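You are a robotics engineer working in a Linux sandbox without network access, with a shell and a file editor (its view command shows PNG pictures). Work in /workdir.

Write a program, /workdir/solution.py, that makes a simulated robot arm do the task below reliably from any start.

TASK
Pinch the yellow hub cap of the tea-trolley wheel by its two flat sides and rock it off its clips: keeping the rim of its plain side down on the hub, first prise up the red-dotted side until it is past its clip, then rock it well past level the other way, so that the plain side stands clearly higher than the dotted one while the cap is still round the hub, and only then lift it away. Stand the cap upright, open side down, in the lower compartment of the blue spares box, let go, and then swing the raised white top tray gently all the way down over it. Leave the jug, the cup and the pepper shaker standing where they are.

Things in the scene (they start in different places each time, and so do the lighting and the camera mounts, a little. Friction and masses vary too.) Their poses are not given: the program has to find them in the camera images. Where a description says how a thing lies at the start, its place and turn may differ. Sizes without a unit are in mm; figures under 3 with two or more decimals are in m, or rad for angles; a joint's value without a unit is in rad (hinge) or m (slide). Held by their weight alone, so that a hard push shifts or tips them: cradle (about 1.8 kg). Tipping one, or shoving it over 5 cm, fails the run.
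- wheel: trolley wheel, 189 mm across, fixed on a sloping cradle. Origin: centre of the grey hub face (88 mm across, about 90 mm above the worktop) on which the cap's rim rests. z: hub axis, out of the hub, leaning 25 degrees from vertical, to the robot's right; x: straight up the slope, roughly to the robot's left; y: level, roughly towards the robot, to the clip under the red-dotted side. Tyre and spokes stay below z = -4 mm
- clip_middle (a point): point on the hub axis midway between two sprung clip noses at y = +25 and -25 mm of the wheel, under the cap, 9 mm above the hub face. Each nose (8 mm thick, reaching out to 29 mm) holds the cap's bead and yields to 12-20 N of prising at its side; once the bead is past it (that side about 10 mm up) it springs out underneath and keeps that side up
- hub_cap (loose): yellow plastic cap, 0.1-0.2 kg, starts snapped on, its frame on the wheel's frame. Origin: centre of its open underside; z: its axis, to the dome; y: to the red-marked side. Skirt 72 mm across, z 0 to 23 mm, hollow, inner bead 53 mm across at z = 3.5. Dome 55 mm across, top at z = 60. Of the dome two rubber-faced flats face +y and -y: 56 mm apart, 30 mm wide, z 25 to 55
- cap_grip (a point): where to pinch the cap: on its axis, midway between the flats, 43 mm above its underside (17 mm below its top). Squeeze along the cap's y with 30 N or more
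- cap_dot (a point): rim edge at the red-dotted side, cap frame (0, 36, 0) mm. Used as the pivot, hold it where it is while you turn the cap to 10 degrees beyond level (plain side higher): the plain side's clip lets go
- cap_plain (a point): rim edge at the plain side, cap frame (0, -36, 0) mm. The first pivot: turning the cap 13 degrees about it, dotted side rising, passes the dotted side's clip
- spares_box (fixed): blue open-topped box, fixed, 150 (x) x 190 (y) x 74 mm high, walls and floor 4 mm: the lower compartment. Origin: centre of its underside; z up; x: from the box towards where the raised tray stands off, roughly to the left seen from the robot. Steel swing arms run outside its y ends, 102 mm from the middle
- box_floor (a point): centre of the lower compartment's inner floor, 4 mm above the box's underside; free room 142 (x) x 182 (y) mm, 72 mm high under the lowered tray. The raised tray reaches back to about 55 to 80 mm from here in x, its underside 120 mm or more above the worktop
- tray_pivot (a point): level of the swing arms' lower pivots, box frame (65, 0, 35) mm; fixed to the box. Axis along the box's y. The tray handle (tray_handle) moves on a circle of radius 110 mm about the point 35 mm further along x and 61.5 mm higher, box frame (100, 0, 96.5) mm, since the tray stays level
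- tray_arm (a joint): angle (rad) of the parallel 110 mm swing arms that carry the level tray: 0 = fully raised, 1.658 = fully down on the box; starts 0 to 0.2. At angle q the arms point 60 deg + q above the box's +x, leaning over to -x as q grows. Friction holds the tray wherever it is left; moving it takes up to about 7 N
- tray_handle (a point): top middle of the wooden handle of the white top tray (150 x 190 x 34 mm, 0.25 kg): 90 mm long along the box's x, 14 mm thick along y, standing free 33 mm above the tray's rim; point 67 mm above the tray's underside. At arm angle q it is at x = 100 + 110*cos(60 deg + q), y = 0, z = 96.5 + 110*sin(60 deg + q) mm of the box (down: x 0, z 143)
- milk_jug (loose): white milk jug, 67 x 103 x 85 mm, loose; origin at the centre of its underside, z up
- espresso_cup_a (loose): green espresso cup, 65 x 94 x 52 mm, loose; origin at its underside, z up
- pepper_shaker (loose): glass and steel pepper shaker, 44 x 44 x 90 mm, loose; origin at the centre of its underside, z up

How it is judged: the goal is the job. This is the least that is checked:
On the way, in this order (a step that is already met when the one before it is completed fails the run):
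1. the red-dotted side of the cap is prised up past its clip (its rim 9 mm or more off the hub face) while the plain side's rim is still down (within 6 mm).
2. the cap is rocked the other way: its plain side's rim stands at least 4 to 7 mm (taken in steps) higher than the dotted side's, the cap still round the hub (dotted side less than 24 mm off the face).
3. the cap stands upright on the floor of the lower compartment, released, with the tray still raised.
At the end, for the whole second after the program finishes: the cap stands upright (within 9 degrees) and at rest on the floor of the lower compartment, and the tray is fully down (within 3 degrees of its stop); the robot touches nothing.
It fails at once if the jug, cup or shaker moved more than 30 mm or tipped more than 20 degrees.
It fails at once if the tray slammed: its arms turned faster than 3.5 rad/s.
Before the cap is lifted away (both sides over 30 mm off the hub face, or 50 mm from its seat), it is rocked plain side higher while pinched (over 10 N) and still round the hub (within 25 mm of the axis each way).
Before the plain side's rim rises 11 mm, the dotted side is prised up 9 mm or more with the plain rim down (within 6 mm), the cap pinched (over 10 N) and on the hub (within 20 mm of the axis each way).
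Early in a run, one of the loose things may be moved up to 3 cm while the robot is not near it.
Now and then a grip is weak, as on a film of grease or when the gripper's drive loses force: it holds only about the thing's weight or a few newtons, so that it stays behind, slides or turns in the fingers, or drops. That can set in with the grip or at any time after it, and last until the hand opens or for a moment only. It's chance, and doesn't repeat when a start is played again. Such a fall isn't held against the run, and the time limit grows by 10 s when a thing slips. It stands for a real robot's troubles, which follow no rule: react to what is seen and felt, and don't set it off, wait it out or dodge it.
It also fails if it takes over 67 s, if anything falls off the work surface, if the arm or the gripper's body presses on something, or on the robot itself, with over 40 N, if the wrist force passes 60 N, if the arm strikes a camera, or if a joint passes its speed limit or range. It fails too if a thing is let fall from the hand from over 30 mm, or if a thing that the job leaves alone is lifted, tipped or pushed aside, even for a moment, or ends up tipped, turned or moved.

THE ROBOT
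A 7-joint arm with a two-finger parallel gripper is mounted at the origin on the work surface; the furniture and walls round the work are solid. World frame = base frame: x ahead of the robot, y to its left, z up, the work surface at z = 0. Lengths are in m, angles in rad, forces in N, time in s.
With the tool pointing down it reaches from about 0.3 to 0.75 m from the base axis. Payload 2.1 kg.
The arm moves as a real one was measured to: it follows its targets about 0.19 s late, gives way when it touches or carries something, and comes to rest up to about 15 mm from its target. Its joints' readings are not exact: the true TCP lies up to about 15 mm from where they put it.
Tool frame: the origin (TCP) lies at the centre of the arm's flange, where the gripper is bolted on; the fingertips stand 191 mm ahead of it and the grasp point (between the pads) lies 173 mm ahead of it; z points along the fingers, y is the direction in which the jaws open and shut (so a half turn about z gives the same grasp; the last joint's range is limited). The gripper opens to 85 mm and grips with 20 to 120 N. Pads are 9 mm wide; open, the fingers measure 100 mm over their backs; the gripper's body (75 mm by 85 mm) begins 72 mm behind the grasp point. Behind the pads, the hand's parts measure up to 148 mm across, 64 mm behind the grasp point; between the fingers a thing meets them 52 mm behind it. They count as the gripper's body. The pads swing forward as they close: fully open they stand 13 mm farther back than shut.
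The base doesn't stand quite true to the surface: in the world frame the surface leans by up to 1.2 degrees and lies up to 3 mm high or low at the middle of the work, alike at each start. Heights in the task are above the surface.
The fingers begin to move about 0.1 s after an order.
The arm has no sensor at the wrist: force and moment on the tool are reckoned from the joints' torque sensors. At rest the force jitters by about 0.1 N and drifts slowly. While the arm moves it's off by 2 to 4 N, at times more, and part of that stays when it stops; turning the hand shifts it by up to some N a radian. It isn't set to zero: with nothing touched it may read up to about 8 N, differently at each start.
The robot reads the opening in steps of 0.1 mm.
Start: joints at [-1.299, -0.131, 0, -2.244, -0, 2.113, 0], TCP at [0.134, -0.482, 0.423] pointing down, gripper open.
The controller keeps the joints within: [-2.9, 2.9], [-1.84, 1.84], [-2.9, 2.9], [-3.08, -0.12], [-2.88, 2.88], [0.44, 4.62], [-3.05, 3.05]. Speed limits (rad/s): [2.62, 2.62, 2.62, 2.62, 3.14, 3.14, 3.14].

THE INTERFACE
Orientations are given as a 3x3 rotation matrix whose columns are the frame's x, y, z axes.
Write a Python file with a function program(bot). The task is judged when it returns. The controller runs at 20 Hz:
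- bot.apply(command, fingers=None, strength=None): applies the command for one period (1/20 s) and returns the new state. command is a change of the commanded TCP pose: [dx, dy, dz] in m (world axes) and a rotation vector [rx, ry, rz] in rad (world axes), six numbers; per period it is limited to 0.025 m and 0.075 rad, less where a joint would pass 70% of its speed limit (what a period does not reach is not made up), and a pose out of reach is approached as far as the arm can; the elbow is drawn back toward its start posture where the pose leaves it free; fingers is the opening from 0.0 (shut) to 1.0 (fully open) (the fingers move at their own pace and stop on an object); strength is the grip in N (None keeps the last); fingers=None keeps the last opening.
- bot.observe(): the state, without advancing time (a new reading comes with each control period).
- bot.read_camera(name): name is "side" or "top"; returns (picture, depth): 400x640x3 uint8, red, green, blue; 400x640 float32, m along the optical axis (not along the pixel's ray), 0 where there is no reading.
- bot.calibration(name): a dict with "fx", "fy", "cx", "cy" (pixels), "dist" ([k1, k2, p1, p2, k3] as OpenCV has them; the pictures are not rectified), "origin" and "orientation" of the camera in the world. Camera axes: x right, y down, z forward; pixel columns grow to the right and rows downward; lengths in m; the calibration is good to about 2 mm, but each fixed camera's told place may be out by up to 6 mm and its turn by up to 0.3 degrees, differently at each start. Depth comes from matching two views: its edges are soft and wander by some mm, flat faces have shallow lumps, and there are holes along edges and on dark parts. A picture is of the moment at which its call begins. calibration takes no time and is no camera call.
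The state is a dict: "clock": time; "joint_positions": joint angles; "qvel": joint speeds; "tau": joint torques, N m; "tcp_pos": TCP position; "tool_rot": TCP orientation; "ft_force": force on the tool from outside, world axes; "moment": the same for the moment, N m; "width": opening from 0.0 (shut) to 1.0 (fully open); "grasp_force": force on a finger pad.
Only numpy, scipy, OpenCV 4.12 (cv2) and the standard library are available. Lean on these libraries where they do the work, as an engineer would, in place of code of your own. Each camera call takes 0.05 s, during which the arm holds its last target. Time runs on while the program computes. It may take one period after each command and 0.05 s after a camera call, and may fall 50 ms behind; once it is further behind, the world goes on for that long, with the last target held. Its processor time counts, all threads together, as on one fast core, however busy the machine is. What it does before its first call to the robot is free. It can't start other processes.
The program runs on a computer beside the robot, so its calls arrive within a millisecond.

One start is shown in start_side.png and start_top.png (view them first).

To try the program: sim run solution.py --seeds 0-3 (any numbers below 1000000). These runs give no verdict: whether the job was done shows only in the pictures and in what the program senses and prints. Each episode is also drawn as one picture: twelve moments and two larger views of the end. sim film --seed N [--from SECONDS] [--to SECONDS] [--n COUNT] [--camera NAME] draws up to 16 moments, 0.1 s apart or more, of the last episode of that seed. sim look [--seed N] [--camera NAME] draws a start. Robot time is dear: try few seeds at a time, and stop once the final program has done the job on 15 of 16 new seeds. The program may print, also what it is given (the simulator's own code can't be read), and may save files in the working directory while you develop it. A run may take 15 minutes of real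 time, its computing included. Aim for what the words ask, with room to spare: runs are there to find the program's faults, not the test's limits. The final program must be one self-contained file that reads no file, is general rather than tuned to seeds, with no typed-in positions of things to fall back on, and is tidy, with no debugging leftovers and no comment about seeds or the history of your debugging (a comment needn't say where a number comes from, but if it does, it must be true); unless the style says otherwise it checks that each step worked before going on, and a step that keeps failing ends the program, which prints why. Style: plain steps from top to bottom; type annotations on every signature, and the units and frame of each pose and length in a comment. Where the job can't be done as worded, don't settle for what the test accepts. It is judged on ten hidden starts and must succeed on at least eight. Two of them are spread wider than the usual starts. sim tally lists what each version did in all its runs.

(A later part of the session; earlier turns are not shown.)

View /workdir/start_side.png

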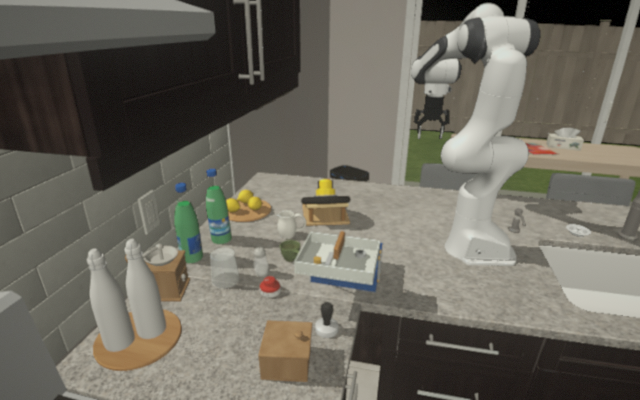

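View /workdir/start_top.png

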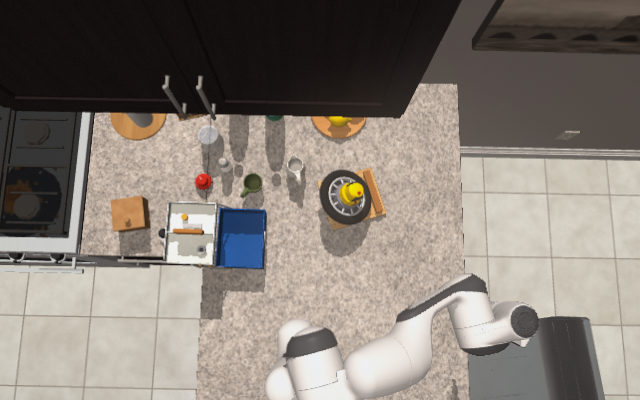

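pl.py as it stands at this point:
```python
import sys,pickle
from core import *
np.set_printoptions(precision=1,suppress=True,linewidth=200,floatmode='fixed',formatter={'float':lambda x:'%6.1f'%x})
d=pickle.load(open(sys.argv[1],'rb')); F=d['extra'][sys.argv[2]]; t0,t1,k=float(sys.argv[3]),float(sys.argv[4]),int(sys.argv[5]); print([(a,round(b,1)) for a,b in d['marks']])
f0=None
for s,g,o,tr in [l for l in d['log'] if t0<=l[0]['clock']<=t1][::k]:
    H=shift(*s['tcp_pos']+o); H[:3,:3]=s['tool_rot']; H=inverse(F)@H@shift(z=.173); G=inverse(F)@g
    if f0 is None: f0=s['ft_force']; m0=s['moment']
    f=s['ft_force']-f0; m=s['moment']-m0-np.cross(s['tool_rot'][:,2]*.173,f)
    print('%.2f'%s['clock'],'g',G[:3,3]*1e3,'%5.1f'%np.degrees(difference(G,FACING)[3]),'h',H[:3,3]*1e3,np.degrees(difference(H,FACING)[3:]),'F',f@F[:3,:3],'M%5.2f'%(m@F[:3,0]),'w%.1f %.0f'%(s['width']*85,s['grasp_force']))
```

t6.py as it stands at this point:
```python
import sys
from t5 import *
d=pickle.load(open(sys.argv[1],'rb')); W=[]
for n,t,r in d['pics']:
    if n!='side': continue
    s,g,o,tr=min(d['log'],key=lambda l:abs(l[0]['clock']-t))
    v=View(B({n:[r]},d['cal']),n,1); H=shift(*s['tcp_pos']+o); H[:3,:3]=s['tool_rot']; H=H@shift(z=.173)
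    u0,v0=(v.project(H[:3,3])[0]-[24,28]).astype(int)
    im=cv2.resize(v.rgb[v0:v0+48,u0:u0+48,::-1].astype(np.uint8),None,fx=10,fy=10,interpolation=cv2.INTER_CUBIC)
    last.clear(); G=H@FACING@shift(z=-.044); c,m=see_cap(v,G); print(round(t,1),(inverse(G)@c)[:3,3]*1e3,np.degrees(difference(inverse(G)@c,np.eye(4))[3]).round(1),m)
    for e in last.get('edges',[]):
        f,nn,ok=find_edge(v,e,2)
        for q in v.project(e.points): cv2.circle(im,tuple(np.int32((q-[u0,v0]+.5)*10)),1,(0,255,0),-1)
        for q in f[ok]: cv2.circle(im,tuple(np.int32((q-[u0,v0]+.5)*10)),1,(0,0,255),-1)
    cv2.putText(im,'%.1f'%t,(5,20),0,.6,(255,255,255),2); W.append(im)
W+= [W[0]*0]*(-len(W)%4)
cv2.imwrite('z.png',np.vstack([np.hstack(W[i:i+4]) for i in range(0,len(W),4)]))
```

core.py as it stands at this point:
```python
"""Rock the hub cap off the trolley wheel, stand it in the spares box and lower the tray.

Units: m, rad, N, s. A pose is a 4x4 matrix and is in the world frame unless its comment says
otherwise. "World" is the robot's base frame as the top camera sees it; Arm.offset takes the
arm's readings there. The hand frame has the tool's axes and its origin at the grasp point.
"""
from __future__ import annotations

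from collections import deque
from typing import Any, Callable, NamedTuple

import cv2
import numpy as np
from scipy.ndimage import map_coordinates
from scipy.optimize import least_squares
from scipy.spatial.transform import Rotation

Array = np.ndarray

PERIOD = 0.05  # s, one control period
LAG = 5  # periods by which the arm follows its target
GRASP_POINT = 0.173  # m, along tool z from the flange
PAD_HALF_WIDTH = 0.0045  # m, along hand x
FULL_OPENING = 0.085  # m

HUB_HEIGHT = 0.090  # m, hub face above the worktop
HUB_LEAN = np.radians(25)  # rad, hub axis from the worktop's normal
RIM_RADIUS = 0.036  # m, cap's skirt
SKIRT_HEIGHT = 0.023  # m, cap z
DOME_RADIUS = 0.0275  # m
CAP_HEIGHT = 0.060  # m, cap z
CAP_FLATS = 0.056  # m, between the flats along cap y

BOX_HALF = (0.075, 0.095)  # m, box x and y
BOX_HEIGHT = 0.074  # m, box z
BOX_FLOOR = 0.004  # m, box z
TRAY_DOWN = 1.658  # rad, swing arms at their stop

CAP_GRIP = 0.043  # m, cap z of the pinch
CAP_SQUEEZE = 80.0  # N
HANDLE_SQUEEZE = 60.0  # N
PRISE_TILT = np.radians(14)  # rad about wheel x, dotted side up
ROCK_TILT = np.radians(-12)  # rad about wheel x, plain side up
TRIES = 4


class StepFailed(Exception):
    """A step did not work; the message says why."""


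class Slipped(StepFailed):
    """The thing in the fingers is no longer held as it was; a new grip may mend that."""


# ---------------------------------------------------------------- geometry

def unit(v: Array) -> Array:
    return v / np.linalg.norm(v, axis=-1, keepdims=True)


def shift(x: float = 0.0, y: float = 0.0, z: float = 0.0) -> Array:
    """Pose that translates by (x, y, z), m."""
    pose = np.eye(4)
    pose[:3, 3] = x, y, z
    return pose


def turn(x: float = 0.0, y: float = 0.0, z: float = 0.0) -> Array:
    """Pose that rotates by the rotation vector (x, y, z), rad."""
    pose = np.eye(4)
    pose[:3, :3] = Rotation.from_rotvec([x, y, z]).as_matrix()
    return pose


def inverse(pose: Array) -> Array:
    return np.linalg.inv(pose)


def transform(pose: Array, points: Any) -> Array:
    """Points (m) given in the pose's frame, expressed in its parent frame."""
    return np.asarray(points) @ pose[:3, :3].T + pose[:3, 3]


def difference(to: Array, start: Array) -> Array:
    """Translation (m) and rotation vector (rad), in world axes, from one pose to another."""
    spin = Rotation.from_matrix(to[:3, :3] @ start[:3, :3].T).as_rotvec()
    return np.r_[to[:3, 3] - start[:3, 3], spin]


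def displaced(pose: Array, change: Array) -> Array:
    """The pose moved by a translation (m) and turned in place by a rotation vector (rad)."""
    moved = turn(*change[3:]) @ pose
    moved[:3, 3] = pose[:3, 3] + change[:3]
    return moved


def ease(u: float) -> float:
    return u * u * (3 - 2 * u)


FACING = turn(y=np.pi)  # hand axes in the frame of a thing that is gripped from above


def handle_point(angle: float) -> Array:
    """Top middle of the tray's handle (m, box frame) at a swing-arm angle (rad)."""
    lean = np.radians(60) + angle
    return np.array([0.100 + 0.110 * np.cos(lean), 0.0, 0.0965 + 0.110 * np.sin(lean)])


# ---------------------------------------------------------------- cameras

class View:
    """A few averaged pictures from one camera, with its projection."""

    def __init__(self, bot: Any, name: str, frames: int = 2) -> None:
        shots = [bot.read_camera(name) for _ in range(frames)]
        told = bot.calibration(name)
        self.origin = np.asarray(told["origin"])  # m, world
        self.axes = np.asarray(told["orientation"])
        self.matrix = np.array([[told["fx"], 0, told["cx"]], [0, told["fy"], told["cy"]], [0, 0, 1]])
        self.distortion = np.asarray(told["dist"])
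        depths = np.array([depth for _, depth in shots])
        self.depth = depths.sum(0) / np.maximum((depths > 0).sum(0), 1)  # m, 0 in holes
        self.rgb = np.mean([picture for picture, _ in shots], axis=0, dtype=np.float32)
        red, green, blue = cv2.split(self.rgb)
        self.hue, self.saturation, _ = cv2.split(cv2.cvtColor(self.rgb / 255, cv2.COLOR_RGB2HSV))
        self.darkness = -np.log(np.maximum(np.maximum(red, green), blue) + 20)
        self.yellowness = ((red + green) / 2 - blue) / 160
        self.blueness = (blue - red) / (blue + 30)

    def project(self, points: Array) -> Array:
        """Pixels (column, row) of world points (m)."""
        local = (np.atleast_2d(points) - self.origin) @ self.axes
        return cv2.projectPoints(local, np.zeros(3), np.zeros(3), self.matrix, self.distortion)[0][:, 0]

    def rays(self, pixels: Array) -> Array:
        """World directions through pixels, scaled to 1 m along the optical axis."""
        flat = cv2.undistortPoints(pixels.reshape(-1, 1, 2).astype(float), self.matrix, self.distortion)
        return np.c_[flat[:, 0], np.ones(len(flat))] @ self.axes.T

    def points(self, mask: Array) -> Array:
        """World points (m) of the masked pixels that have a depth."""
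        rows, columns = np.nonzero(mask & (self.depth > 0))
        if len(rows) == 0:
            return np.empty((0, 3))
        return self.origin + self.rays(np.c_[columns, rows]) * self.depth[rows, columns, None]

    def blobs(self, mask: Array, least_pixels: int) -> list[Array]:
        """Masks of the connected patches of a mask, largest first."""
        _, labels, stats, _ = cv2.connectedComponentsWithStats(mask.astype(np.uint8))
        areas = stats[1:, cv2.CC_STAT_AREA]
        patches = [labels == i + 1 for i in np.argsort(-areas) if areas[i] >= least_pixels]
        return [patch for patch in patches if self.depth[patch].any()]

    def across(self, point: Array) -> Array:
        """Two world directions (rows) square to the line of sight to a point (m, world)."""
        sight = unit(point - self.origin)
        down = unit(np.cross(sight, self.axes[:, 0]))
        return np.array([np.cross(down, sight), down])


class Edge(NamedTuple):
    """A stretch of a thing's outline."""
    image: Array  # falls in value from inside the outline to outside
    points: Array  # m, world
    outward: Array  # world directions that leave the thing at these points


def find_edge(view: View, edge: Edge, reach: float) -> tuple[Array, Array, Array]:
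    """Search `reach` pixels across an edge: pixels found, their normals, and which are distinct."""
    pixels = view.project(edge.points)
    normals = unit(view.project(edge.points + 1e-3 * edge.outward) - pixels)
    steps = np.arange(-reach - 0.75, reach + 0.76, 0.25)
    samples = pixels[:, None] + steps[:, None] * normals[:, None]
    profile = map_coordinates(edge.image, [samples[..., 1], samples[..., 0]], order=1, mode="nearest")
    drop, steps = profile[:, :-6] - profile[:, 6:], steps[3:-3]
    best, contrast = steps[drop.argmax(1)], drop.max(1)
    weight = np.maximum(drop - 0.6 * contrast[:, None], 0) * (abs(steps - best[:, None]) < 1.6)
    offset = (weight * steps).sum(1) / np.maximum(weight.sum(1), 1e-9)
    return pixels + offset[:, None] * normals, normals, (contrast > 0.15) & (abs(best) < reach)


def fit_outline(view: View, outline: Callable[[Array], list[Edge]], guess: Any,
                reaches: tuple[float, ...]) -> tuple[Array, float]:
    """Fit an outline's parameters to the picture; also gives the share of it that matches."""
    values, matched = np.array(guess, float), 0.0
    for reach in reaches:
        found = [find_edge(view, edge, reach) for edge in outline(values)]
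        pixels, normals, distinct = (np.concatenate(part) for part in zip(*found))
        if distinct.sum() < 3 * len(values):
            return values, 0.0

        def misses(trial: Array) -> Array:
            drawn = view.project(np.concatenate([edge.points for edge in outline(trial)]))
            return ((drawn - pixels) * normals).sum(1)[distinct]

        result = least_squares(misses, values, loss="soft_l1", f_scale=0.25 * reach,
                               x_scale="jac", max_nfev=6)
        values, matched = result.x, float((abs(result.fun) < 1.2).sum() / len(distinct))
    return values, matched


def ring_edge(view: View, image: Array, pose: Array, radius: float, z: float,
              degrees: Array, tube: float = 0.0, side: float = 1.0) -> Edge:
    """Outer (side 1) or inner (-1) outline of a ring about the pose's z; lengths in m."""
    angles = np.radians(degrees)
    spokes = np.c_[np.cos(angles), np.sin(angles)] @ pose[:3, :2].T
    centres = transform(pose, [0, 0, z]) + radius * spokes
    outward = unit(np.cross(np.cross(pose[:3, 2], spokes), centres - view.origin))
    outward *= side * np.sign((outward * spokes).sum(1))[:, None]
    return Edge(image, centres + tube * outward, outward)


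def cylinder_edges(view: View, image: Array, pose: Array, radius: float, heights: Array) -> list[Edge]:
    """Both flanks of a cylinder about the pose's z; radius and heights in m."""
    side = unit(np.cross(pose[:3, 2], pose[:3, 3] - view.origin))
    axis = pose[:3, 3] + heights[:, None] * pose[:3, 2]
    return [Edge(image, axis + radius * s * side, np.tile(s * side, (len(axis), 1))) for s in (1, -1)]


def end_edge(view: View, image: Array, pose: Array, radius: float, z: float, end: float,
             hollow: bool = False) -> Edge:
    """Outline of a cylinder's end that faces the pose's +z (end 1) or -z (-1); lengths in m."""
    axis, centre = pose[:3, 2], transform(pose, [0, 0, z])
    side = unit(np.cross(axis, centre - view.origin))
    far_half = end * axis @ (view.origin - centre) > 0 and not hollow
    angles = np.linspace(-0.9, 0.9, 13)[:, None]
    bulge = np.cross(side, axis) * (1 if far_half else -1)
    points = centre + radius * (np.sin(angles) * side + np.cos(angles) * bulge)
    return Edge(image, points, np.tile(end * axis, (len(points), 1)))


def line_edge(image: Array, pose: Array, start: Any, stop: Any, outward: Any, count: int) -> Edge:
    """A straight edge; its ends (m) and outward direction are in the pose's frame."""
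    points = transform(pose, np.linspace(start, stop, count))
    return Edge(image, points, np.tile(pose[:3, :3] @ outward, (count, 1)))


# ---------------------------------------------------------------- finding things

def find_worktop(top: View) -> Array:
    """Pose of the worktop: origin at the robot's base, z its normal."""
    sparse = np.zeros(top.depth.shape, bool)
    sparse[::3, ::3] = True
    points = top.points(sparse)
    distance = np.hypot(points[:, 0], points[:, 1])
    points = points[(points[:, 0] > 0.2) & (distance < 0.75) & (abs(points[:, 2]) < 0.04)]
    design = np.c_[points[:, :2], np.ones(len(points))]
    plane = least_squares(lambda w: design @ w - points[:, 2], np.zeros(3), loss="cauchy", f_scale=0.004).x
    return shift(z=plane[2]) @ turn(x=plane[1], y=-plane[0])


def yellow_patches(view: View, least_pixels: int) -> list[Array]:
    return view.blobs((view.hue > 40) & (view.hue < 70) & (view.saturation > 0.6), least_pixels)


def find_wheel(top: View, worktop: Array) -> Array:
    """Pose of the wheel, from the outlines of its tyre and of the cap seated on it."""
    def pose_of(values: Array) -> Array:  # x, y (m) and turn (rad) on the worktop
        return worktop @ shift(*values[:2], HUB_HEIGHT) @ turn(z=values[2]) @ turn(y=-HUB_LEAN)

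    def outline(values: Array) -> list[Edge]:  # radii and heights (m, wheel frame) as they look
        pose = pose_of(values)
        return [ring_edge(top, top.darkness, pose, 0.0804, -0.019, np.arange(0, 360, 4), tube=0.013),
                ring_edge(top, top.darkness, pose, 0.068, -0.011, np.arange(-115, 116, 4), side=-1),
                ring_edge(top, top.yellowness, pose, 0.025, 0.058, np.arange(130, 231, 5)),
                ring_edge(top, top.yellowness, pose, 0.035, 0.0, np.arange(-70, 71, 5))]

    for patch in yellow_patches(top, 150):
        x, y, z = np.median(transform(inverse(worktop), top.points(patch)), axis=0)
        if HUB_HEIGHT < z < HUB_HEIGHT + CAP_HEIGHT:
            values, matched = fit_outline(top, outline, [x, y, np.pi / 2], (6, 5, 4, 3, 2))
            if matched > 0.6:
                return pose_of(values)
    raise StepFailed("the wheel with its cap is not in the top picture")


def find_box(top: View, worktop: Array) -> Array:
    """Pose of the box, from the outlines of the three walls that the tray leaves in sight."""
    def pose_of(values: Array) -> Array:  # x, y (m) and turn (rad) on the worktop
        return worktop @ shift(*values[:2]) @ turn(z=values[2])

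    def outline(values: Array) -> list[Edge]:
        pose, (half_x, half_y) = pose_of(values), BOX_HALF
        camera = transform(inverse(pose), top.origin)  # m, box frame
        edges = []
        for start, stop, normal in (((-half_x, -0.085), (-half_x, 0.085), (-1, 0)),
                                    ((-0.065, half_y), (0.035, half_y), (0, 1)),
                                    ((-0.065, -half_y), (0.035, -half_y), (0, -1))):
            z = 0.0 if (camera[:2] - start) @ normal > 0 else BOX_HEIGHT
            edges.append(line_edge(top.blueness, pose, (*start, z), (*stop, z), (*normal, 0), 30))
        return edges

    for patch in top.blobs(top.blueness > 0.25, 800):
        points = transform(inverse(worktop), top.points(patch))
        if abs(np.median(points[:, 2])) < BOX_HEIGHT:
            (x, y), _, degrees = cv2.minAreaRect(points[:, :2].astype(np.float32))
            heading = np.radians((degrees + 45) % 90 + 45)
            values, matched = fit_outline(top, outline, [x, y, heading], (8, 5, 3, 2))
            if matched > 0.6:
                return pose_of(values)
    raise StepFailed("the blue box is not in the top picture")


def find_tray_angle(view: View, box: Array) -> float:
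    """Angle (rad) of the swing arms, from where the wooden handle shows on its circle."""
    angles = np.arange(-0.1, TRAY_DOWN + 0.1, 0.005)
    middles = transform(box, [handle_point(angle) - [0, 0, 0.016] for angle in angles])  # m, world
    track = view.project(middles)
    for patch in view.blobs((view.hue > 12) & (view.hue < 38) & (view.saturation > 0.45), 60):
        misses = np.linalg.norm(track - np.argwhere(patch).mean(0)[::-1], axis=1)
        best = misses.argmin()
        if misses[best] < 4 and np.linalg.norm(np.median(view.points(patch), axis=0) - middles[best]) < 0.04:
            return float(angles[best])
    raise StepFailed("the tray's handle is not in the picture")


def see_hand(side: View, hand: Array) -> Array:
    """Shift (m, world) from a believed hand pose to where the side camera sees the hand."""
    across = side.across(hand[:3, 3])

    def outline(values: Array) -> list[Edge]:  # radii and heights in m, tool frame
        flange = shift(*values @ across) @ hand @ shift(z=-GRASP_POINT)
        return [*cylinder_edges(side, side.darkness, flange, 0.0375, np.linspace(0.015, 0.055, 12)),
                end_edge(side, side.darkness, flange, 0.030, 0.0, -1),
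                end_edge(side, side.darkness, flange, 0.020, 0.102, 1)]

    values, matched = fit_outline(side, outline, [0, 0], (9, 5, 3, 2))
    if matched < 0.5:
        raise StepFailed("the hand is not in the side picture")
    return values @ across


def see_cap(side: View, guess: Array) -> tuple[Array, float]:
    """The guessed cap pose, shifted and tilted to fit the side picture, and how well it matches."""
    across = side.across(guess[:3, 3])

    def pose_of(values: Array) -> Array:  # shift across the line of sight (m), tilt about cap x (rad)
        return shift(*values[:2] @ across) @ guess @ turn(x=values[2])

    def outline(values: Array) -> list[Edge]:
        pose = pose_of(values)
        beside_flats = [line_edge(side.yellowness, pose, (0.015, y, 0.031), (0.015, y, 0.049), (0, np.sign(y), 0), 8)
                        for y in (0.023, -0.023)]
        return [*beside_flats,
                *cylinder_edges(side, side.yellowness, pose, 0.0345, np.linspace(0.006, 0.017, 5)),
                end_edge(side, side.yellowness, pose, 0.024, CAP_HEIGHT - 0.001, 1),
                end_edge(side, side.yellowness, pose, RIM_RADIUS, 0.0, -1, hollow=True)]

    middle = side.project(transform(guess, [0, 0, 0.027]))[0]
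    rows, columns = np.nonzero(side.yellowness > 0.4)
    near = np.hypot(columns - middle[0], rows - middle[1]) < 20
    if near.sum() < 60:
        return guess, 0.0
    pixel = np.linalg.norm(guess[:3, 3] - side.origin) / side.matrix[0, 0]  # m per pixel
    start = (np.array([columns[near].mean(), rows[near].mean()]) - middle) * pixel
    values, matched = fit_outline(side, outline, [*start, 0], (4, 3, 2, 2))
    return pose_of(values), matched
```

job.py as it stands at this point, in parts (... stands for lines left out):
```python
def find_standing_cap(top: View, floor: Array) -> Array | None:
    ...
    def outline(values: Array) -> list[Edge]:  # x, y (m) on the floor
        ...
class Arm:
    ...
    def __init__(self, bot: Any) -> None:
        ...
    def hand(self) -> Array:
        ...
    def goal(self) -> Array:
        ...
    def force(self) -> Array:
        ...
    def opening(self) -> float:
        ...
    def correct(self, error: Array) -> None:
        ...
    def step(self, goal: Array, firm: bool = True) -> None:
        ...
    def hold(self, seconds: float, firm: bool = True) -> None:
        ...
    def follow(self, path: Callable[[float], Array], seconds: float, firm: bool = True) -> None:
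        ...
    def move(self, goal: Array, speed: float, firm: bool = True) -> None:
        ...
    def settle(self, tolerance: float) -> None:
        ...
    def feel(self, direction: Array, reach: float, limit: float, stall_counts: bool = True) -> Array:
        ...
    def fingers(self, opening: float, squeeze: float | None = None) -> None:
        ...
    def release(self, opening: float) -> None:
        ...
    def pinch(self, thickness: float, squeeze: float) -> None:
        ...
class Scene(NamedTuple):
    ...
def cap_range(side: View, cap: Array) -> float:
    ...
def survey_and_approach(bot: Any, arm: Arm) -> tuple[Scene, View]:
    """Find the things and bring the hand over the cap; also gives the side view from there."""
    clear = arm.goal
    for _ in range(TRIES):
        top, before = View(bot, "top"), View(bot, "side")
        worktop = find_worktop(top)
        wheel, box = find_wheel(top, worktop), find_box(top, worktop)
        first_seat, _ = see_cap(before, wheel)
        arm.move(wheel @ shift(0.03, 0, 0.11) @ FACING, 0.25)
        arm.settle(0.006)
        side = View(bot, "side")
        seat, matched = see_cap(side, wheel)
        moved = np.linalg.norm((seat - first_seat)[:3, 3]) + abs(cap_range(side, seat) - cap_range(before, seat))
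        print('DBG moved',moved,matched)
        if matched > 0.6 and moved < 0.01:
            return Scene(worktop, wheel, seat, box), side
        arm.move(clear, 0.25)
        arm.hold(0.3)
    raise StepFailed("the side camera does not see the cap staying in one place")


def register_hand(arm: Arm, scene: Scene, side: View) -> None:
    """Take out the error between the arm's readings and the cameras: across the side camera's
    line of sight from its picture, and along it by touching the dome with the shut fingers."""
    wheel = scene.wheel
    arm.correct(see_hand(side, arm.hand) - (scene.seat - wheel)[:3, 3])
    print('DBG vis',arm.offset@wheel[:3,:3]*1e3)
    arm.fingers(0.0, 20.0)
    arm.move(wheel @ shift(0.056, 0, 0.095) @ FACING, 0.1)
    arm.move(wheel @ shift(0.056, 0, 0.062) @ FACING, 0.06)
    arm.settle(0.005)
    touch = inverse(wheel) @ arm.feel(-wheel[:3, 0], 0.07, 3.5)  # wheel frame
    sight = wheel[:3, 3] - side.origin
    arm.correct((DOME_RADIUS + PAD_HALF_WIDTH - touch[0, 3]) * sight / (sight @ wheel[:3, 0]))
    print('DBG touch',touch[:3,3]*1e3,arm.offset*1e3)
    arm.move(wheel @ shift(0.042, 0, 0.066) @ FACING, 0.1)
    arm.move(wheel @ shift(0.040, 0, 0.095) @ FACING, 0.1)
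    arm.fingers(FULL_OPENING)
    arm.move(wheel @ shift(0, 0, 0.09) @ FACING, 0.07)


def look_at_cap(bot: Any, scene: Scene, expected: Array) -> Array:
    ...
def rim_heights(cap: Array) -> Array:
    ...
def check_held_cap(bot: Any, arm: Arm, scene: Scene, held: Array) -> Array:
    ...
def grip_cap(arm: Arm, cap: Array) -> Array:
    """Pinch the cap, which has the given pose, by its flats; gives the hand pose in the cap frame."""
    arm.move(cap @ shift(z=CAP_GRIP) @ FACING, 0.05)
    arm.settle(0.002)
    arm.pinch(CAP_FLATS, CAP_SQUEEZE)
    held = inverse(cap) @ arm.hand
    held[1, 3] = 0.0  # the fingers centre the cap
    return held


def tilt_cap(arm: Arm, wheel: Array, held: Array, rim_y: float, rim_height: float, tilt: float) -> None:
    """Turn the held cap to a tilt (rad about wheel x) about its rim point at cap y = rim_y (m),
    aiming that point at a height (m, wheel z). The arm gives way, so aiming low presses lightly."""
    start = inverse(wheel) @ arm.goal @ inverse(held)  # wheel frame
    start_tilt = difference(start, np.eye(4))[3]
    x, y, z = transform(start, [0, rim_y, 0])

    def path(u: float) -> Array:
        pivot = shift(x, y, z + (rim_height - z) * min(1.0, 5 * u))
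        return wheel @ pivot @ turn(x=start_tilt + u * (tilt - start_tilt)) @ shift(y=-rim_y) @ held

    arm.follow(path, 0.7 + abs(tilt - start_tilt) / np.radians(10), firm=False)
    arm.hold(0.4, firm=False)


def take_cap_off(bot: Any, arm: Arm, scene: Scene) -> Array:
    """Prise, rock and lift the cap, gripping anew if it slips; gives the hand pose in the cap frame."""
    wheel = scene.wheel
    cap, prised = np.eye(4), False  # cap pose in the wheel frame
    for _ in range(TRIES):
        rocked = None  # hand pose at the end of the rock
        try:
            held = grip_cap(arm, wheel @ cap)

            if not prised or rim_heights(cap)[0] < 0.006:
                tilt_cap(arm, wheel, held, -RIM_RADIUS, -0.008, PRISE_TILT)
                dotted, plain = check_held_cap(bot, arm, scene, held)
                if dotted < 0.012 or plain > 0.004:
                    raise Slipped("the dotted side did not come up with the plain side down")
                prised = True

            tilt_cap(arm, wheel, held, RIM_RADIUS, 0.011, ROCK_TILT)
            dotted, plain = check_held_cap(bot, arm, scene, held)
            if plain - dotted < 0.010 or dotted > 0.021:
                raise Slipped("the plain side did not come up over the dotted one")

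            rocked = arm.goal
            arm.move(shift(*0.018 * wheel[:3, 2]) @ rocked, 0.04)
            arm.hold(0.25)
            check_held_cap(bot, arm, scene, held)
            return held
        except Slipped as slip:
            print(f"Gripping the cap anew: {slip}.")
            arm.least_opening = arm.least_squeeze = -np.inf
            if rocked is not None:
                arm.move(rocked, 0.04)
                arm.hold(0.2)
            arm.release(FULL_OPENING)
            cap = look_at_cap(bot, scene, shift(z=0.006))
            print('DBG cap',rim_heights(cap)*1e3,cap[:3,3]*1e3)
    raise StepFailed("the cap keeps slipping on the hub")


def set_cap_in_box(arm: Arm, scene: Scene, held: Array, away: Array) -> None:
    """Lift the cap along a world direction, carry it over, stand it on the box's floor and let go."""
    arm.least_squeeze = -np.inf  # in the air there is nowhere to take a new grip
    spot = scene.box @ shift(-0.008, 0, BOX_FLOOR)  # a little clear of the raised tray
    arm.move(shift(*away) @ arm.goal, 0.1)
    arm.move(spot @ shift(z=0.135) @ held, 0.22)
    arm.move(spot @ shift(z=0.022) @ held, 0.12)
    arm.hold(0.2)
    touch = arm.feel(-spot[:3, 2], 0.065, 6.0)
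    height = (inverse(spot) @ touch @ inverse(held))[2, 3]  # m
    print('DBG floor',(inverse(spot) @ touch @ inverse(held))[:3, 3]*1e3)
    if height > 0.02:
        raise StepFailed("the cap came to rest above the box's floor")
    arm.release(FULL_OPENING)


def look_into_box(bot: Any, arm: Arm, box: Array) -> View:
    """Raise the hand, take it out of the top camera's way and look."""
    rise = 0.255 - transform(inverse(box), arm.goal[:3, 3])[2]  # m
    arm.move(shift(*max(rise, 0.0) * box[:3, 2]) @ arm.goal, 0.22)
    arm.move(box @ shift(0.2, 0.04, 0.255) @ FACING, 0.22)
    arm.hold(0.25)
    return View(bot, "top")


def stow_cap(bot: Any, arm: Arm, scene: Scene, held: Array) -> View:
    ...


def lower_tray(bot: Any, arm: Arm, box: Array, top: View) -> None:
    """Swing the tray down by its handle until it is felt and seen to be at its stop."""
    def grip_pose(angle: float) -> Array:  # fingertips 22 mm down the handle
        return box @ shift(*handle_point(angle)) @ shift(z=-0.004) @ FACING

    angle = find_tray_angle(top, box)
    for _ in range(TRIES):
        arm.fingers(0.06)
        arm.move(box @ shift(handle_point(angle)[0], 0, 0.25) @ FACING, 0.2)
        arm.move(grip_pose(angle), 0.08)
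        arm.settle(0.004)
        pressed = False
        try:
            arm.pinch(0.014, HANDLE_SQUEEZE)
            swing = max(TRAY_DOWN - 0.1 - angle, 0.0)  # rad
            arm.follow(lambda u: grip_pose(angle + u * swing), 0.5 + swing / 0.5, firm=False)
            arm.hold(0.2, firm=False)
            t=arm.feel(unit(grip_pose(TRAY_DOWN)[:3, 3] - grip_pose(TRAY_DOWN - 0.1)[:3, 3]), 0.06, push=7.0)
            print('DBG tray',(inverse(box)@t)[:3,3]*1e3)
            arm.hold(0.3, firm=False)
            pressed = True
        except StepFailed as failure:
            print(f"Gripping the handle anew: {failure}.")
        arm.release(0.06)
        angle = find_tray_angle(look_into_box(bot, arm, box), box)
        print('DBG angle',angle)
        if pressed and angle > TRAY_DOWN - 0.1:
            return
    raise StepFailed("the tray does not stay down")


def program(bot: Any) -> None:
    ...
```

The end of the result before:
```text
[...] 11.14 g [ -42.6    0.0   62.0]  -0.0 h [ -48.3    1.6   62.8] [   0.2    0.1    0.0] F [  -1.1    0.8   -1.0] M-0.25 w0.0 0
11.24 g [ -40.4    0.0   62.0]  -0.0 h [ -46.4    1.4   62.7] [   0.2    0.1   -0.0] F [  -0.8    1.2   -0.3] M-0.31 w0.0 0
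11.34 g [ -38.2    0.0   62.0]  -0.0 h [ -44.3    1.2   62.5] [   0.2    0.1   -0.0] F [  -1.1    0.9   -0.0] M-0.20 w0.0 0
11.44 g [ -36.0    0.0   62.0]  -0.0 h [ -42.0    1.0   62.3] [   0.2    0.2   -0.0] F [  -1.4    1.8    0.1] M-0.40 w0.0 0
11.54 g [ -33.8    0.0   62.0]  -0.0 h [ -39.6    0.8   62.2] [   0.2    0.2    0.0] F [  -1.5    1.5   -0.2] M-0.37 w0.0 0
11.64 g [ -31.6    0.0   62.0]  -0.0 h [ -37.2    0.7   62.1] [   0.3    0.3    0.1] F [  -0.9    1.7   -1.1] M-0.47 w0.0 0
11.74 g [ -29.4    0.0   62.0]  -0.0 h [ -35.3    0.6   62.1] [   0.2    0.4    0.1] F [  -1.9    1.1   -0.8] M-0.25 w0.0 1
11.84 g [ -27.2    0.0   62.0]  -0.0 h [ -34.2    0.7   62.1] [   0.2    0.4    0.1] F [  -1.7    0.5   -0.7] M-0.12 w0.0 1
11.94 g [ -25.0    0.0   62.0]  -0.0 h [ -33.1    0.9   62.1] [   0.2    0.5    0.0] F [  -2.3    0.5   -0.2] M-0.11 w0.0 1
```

```bash
cd /workdir; python3 - <<'E'
s=open('core.py').read()
s=s.replace("PAD_HALF_WIDTH = 0.0045  # m, along hand x\n","").replace("DOME_RADIUS = 0.0275  # m\n","DOME_TOUCH = 0.027  # m, cap x of the hand when its shut fingertips meet the dome's side\n")
open('core.py','w').write(s)
s=open('job.py').read()
s=s.replace("DOME_RADIUS + PAD_HALF_WIDTH","DOME_TOUCH")
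s=s.replace('''    held = inverse(cap) @ arm.hand
    held[1, 3] = 0.0  # the fingers centre the cap
    return held
''','''    return inverse(cap) @ arm.hand
''')
s=s.replace('''rim_height: float, tilt: float) -> None:
    """Turn the held cap to a tilt (rad about wheel x) about its rim point at cap y = rim_y (m),
    aiming that point at a height (m, wheel z). The arm gives way, so aiming low presses lightly."""
    start = inverse(wheel) @ arm.goal @ inverse(held)''','''rim_height: float, tilt: float) -> None:
    """Turn the held cap to a tilt (rad about wheel x) about its rim point at cap y = rim_y (m),
    keeping that point at a height (m, wheel z). Below zero, the arm gives way and presses lightly."""
    firm = rim_height > 0
    start = inverse(wheel) @ arm.hand @ inverse(held)''')
s=s.replace('''np.radians(10), firm=False)
    arm.hold(0.4, firm=False)''','''np.radians(10), firm)
    arm.hold(0.4, firm)''')
s=s.replace("RIM_RADIUS, 0.011, ROCK_TILT","RIM_RADIUS, 0.015, ROCK_TILT").replace("0.018 * wheel[:3, 2]","0.014 * wheel[:3, 2]")
s=s.replace("shift(-0.008, 0, BOX_FLOOR)","shift(-0.004, 0, BOX_FLOOR)").replace("shift(0.2, 0.04, 0.255)","shift(0.25, 0.03, 0.255)").replace("0.06, push=7.0)","0.06, 8.0, stall_counts=False)")
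s=s.replace("    angle = find_tray_angle(top, box)\n","    angle = find_tray_angle(top, box)\n    print('DBG q',angle,bot.q0)\n").replace("        first_seat, _ =","        bot.q0=find_tray_angle(top,box) # DBG\n        first_seat, _ =")
open('job.py','w').write(s)
E
cat core.py job.py wrap.py > dev.py; sim run dev.py --seeds 4-11 | grep -v drawn
```

```text
seed 4: ran (36.13 s, 0.28 s of it while the program computed)
  peaks (forces smoothed over 0.04 s; joint_speed as a share of its limit): {'wrist_N': 12.42, 'joint_speed': 0.35}
  printed:
    DBG moved 0.0004272399835085084 1.0
    DBG vis [-3.7  7.3 -6.7]
    DBG touch [17.9 -1.2 61.7] [-8.4 10.7 -3.5]
    DBG 13.1 felt [17.1 -0.7] [ 1.4 -1.5] seen [15.  -2.2] slip [ 0.  -0.5 -1.8] -0.4
    DBG 16.9 felt [15.3 30.3] [ 2. -1.] seen [15.  29.6] slip [ 0.  -2.2 -0.5] 0.4
    DBG 17.6 felt [26.6 43.3] [-0.8 -4.6] seen [26.8 42.3] slip [-0.  -2.7 -0.3] 1.0
    DBG floor [-0.4 -1.9  2.2]
    DBG stands [-10.5   4.3   4. ] 1.0468102522849723
    DBG q 0.09000000000000016 0.09000000000000016
    DBG tray [ -0.6  -3.9 138.5]
    DBG angle 1.6500000000000015
    Done: the cap stands in the box and the tray is down.
    data/r_176917.pkl
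seed 5: ran (35.72 s, 0.27 s of it while the program computed)
  peaks (forces smoothed over 0.04 s; joint_speed as a share of its limit): {'wrist_N': 16.01, 'joint_speed': 0.31}
  printed:
    DBG moved 0.0015785110674524298 1.0
    DBG vis [-1.2  2.9 -1.3]
    DBG touch [17.4 -3.8 61. ] [-4.3  9.   2.2]
    DBG 12.3 felt [16.7 -1. ] [ 1.  -0.3] seen [15.9 -2.2] slip [ 0.   0.3 -1. ] 0.3
    DBG 16.1 felt [14.8 29.8] [1.9 0.1] seen [13.6 28.5] slip [ 0.  -1.6 -1.3] 0.0
    DBG 16.7 felt [25.9 42. ] [-0.1 -1.3] seen [23.8 40.8] slip [ 0.  -2.3 -1.6] -0.7
    DBG floor [ 0.4 -2.8  1.6]
    DBG stands [-12.1   1.6   4. ] 1.65500771067233
    DBG q 0.10500000000000018 0.10500000000000018
    DBG tray [ -1.5  -2.4 140. ]
    DBG angle 1.6600000000000015
    Done: the cap stands in the box and the tray is down.
    data/r_151067.pkl
seed 6: ran (35.32 s, 0.22 s of it while the program computed)
  peaks (forces smoothed over 0.04 s; joint_speed as a share of its limit): {'wrist_N': 11.23, 'joint_speed': 0.3}
  printed:
    DBG moved 0.0014065684114744998 1.0
    DBG vis [-0.  -0.6 -0.3]
    DBG touch [20.9 -2.9 61. ] [-0.2  5.7  2.3]
    DBG 11.8 felt [16.4 -1.2] [ 1.2 -1.2] seen [14.5 -1.5] slip [ 0.  -0.6 -1.2] -1.3
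    DBG 15.6 felt [15.2 30.3] [ 1.4 -0.5] seen [15.8 33. ] slip [ 0.  -1.3  1.6] -1.8
    DBG 16.2 felt [25.9 42.2] [-1.1 -2.1] seen [26.2 44. ] slip [ 0.  -1.1  1.1] -1.3
    DBG floor [-0.4 -2.2  2.4]
    DBG stands [-10.1   6.6   4. ] -4.7862382603528575
    DBG q -0.009999999999999926 -0.009999999999999926
    DBG tray [  1.   -3.3 136.4]
    DBG angle 1.6750000000000016
    Done: the cap stands in the box and the tray is down.
    data/r_158839.pkl
seed 7: ran (16.32 s, 0.28 s of it while the program computed)
  peaks (forces smoothed over 0.04 s; joint_speed as a share of its limit): {'wrist_N': 9.54, 'joint_speed': 0.33}
  printed:
    DBG moved 0.0009918337541162652 1.0
    DBG vis [ 1.1 -3.4 -7.2]
    DBG touch [21.6  0.2 61.6] [ 3.3  8.5 -3.6]
    Gripping the cap anew: the grip fell to 32 N.
    DBG cap [-0.1  5.7] [ 0.  15.4  2.8]
    Gripping the cap anew: the fingers stopped 4 mm apart.
    Stopped: the cap is not seen where it should be.
    data/r_176045.pkl
seed 8: ran (35.3 s, 0.2 s of it while the program computed)
  peaks (forces smoothed over 0.04 s; joint_speed as a share of its limit): {'wrist_N': 14.23, 'joint_speed': 0.41}
  printed:
    DBG moved 0.0020523626286658115 1.0
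    DBG vis [ 0.4  3.2 -3. ]
    DBG touch [22.5 -3.3 61.2] [-4.   5.1 -0.7]
    DBG 11.8 felt [16.6 -0.9] [ 1.2 -0.4] seen [18.7 -2.3] slip [0.  1.9 0.4] 2.8
    DBG 15.6 felt [14.8 29.8] [ 2.1 -0.6] seen [13.5 29.9] slip [ 0.  -1.9 -0.6] -1.2
    DBG 16.2 felt [25.2 41.1] [-0.  -0.3] seen [24.2 38.8] slip [ 0.  -0.7 -1.6] 1.1
    DBG floor [ 0.3 -2.5  1.5]
    DBG stands [-9.4  1.9  4. ] -3.620045946016811
    DBG q 0.035000000000000114 0.04000000000000012
    DBG tray [  0.5  -2.5 137.4]
    DBG angle 1.6650000000000014
    Done: the cap stands in the box and the tray is down.
    data/r_150011.pkl
seed 9: ran (35.69 s, 0.19 s of it while the program computed)
  peaks (forces smoothed over 0.04 s; joint_speed as a share of its limit): {'wrist_N': 16.29, 'joint_speed': 0.41}
  printed:
    DBG moved 0.00226732675184941 1.0
    DBG vis [-1.8 -8.  -4.4]
    DBG touch [17.7 -5.  61.4] [ 6.9 10.2 -0.9]
    DBG 11.7 felt [17.3 -0.3] [ 0.9 -1.1] seen [16.6 -1.3] slip [ 0.   1.3 -0.8] 0.3
    DBG 15.5 felt [14.9 29.8] [ 1.5 -1.2] seen [13.2 30.4] slip [ 0.  -1.6 -0.5] -1.8
    DBG 16.1 felt [24.8 40.7] [-0.6 -1.3] seen [23.8 39.5] slip [ 0.  -0.3 -1.1] 0.1
    DBG floor [ 0.9 -2.2  1.8]
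    DBG stands [-12.3   2.5   4. ] -0.7565295128051247
    DBG q 0.03000000000000011 0.03000000000000011
    DBG tray [ -2.1  -3.7 138.5]
    DBG angle 1.7050000000000014
    Done: the cap stands in the box and the tray is down.
    data/r_148693.pkl
seed 10: ran (36.16 s, 0.26 s of it while the program computed)
  peaks (forces smoothed over 0.04 s; joint_speed as a share of its limit): {'wrist_N': 16.35, 'joint_speed': 0.36}
  printed:
    DBG moved 0.002695880470507599 0.9615384615384616
    DBG vis [-1.   0.8 -4.2]
    DBG touch [18.2  2.2 61. ] [-1.8  9.7 -0.1]
    DBG 13.2 felt [17.1 -0.7] [ 1.6 -0.9] seen [16.3 -0.8] slip [ 0.  -0.9 -0.4] -0.5
    DBG 17.0 felt [15.5 30.5] [ 2.  -0.4] seen [16.6 33.3] slip [ 0.  -0.5  2. ] -1.4
    DBG 17.6 felt [26.7 43.6] [ 0.2 -5.3] seen [28.4 45.9] slip [ 0.  -0.5  2. ] -0.5
    DBG floor [ 0.6 -2.6  0.2]
    DBG stands [-8.1  1.6  4. ] 0.9058679067162684
    DBG q 0.1250000000000002 0.1250000000000002
    DBG tray [ -0.9  -3.4 139.2]
    DBG angle 1.6500000000000015
    Done: the cap stands in the box and the tray is down.
    data/r_163644.pkl
seed 11: ran (35.75 s, 0.2 s of it while the program computed)
  peaks (forces smoothed over 0.04 s; joint_speed as a share of its limit): {'wrist_N': 13.08, 'joint_speed': 0.32}
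  printed:
    DBG moved 0.001331373258962865 1.0
    DBG vis [-4.6  9.1 -6.1]
    DBG touch [20.5  1.1 60.7] [-10.    8.3  -4.6]
    DBG 12.9 felt [16.7 -1. ] [ 1.2 -1. ] seen [15.1 -2.3] slip [ 0.  -1.  -1.5] -0.2
    DBG 16.6 felt [16. 31.] [0.5 0.2] seen [14.7 27.6] slip [ 0.  -1.2 -2.4] 1.7
    DBG 17.3 felt [26.8 43.2] [-1.4 -3. ] seen [24.8 38.1] slip [ 0.  -0.7 -3.6] 2.5
    DBG floor [-0.4 -2.9  1.8]
    DBG stands [-10.4   5.    4. ] 2.2039409870167184
    DBG q 0.1350000000000002 0.1350000000000002
    DBG tray [ -0.7  -4.5 138.4]
    DBG angle 1.6850000000000014
    Done: the cap stands in the box and the tray is down.
    data/r_152243.pkl
8 run
```

```bash
cd /workdir; python3 pl.py data/r_176045.pkl wheel 8.5 16.3 3; python3 t6.py data/r_176045.pkl
```

View /workdir/z.png

```text
[]
8.52 g [  -0.0    0.0   46.1]   0.0 h [   1.9   -0.2   61.6] [   0.4   -0.7   -1.0] F [   0.0    0.0    0.0] M 0.00 w85.0 0
8.67 g [  -0.0    0.0   43.0]   0.0 h [   0.9   -0.9   52.3] [   0.7   -0.5   -0.9] F [  -0.4    0.5   -0.3] M-0.01 w85.0 0
8.82 g [  -0.0    0.0   43.0]   0.0 h [  -0.3   -0.9   46.3] [   0.8   -0.3   -0.6] F [   0.3    0.3   -2.0] M 0.05 w85.0 0
8.97 g [  -0.0    0.0   43.0]   0.0 h [  -1.4   -0.8   44.2] [   0.7   -0.0   -0.3] F [   0.9    0.0   -2.1] M 0.08 w85.0 0
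9.12 g [  -0.0    0.0   43.0]   0.0 h [  -2.2   -0.8   43.2] [   0.5    0.1   -0.1] F [   1.3    0.5   -2.5] M 0.07 w79.1 0
9.27 g [  -0.0    0.0   43.0]   0.0 h [  -2.6   -0.7   42.6] [   0.5    0.2    0.0] F [   1.5   -0.8   -1.2] M-0.35 w56.8 1
9.42 g [  -0.0    0.0   43.0]   0.0 h [  -2.5   -1.2   43.6] [   0.3    0.3    0.2] F [   0.6    1.6   -0.7] M 0.09 w52.8 84
9.57 g [  -0.0    0.0   43.0]   0.0 h [  -2.5   -1.2   43.6] [   0.3    0.3    0.2] F [   0.7    1.6   -0.7] M 0.10 w52.8 84
9.72 g [  -2.5   -1.3   43.4]   0.4 h [  -2.6   -1.2   43.6] [   0.3    0.3    0.2] F [   0.9    1.8   -0.4] M 0.08 w52.8 84
9.87 g [  -2.5   -1.6   42.3]   0.8 h [  -2.6   -1.2   43.6] [   0.3    0.3    0.2] F [   0.9    1.7   -0.5] M 0.11 w52.8 84
10.02 g [  -2.5   -2.2   40.6]   1.6 h [  -2.6   -1.2   43.6] [   0.3    0.3    0.2] F [   0.9    1.7   -0.5] M 0.09 w52.8 84
10.17 g [  -2.5   -3.1   38.2]   2.7 h [  -2.6   -1.2   43.5] [   0.3    0.3    0.2] F [   1.4    2.0    1.2] M 0.17 w52.8 84
10.32 g [  -2.5   -4.1   37.7]   3.9 h [  -2.5   -1.3   43.5] [   0.4    0.3    0.3] F [   0.3    2.9    2.6] M 0.02 w52.8 85
10.47 g [  -2.5   -5.2   38.4]   5.3 h [  -2.5   -2.0   43.8] [   1.3    0.2    0.8] F [   1.7    3.6    1.2] M-0.63 w52.8 84
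10.62 g [  -2.5   -6.4   39.2]   6.8 h [  -2.3   -2.7   44.5] [   2.9    0.0    1.1] F [   1.6    2.6    1.8] M-0.31 w52.8 85
10.77 g [  -2.5   -7.6   40.0]   8.3 h [  -2.1   -3.9   45.6] [   5.0    0.0    0.9] F [   0.5    1.7    2.0] M-0.25 w52.8 84
10.92 g [  -2.5   -8.9   40.7]   9.7 h [  -2.0   -5.5   46.6] [   7.1    0.1    0.7] F [   1.5    0.6    2.2] M-0.08 w52.8 84
11.07 g [  -2.5  -10.0   41.3]  11.1 h [  -2.0   -7.1   47.6] [   9.0    0.1    0.5] F [   1.8    0.5    1.9] M 0.05 w52.8 85
11.22 g [  -2.5  -11.0   41.8]  12.3 h [  -2.0   -9.0   48.4] [  10.7    0.1    0.4] F [   1.2    0.4    3.6] M-0.02 w52.8 85
11.37 g [  -2.5  -11.9   42.3]  13.3 h [  -1.9  -10.6   49.0] [  12.0    0.1    0.3] F [   0.2   -0.8    3.1] M-0.00 w52.8 85
11.52 g [  -2.5  -12.5   42.5]  13.9 h [  -1.9  -11.6   49.5] [  13.1    0.1    0.3] F [  -0.0   -1.8    2.9] M 0.08 w52.8 85
11.67 g [  -2.5  -12.8   42.7]  14.3 h [  -2.0  -12.2   49.8] [  13.9    0.1    0.2] F [  -0.4   -1.6    3.8] M 0.08 w52.8 85
11.82 g [  -2.5  -12.8   42.7]  14.3 h [  -2.1  -13.1   49.7] [  14.3    0.2    0.2] F [  -0.4   -2.5    1.1] M-0.11 w54.3 32
11.97 g [  -2.5  -12.8   42.7]  14.3 h [  -2.1  -13.7   48.1] [  14.5    0.2    0.2] F [  -0.5   -2.1   -1.7] M-0.03 w58.9 0
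12.12 g [  -2.5  -12.8   42.7]  14.3 h [  -1.6  -12.4   43.1] [  15.0    0.0    0.2] F [  -0.3   -2.1   -1.8] M-0.01 w81.2 0
12.27 g [  -2.5  -12.8   42.7]  14.3 h [  -1.4  -11.5   40.1] [  15.3   -0.1    0.2] F [  -0.4   -2.6   -2.1] M 0.01 w85.0 0
12.47 g [  -2.4  -10.8   42.9]  13.1 h [  -1.4  -11.4   39.9] [  15.3   -0.2    0.2] F [  -0.5   -2.1   -1.9] M-0.04 w85.0 0
12.62 g [  -1.7   -2.3   43.7]   8.0 h [  -3.6  -14.3   39.6] [  14.6    0.3    0.2] F [   2.0   -2.1   -2.4] M 0.06 w85.0 0
12.77 g [  -0.8    8.4   44.7]   1.6 h [  -9.3  -17.4   37.0] [  11.3    1.3   -0.2] F [   3.0   -1.2   -1.9] M 0.06 w85.0 0
12.92 g [  -0.2   16.9   45.5]  -3.4 h [ -10.1  -13.1   35.9] [   5.8    1.0   -0.4] F [   1.9   -0.6   -2.2] M 0.05 w85.0 0
13.07 g [  -0.0   18.9   45.7]  -4.6 h [  -9.7   -1.3   38.5] [   0.7    0.7   -0.5] F [   1.0    0.4   -0.8] M-0.03 w85.0 0
13.22 g [  -0.0   18.9   45.7]  -4.6 h [  -7.8   11.1   41.3] [  -1.5    0.9   -0.6] F [   0.1   -0.0   -1.0] M 0.07 w85.0 0
13.37 g [  -0.0   18.9   45.7]  -4.6 h [  -4.2   16.2   43.0] [  -2.4    0.9   -0.6] F [   0.4   -0.1   -1.2] M 0.11 w85.0 0
13.52 g [  -0.0   18.9   45.7]  -4.6 h [  -1.8   18.3   43.9] [  -3.1    0.8   -0.6] F [   0.4   -0.2   -0.3] M 0.09 w85.0 0
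13.67 g [  -0.0   18.9   45.7]  -4.6 h [   0.1   19.3   44.3] [  -3.7    0.5   -0.5] F [   0.4   -0.0   -0.7] M 0.12 w85.0 0
13.82 g [  -0.0   18.9   45.7]  -4.6 h [   1.4   19.6   44.5] [  -4.2    0.3   -0.2] F [   0.3   -0.1   -0.7] M 0.12 w85.0 0
13.97 g [  -0.0   18.9   45.7]  -4.6 h [   2.0   19.6   44.6] [  -4.5    0.1   -0.1] F [   0.0    0.0   -1.2] M 0.14 w71.6 0
14.12 g [  -0.0   18.9   45.7]  -4.6 h [   2.1   19.7   44.7] [  -4.6    0.1   -0.0] F [   0.1   -0.1   -1.5] M 0.15 w49.3 0
14.27 g [  -0.0   18.9   45.7]  -4.6 h [   1.7   19.9   44.8] [  -4.7    0.0    0.0] F [  -0.3    0.4   -1.0] M 0.09 w26.9 0
14.42 g [  -0.0   18.9   45.7]  -4.6 h [   1.3   20.0   45.0] [  -4.7   -0.0    0.0] F [  -0.3    0.3   -0.9] M 0.11 w4.4 0
14.57 g [  -0.0   18.9   45.7]  -4.6 h [   0.9   20.1   45.2] [  -4.7   -0.0   -0.0] F [  -0.5    0.3   -1.0] M 0.10 w5.9 0
14.72 g [  -0.0   18.9   45.7]  -4.6 h [   0.6   20.1   45.3] [  -4.7   -0.0   -0.0] F [  -0.6    0.3   -1.3] M 0.12 w28.3 0
14.87 g [  -0.0   18.9   45.7]  -4.6 h [   0.3   20.2   45.4] [  -4.7    0.0   -0.1] F [  -0.9    0.4   -1.0] M 0.10 w50.6 0
0.1 [ 0. -0.  0.] -0.0 0.0
0.2 [ 0. -0.  0.] -0.0 0.0
3.0 [ -4.4203   5.6273 -64.0408] -1.0 1.0
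3.1 [ -4.4315   5.6522 -64.0858] -0.9 1.0
12.4 [-5.3827 15.7537  4.9249] -21.5 0.6538461538461539
15.0 [-11.0906  28.3125  14.8308] -20.7 0.5192307692307693
```

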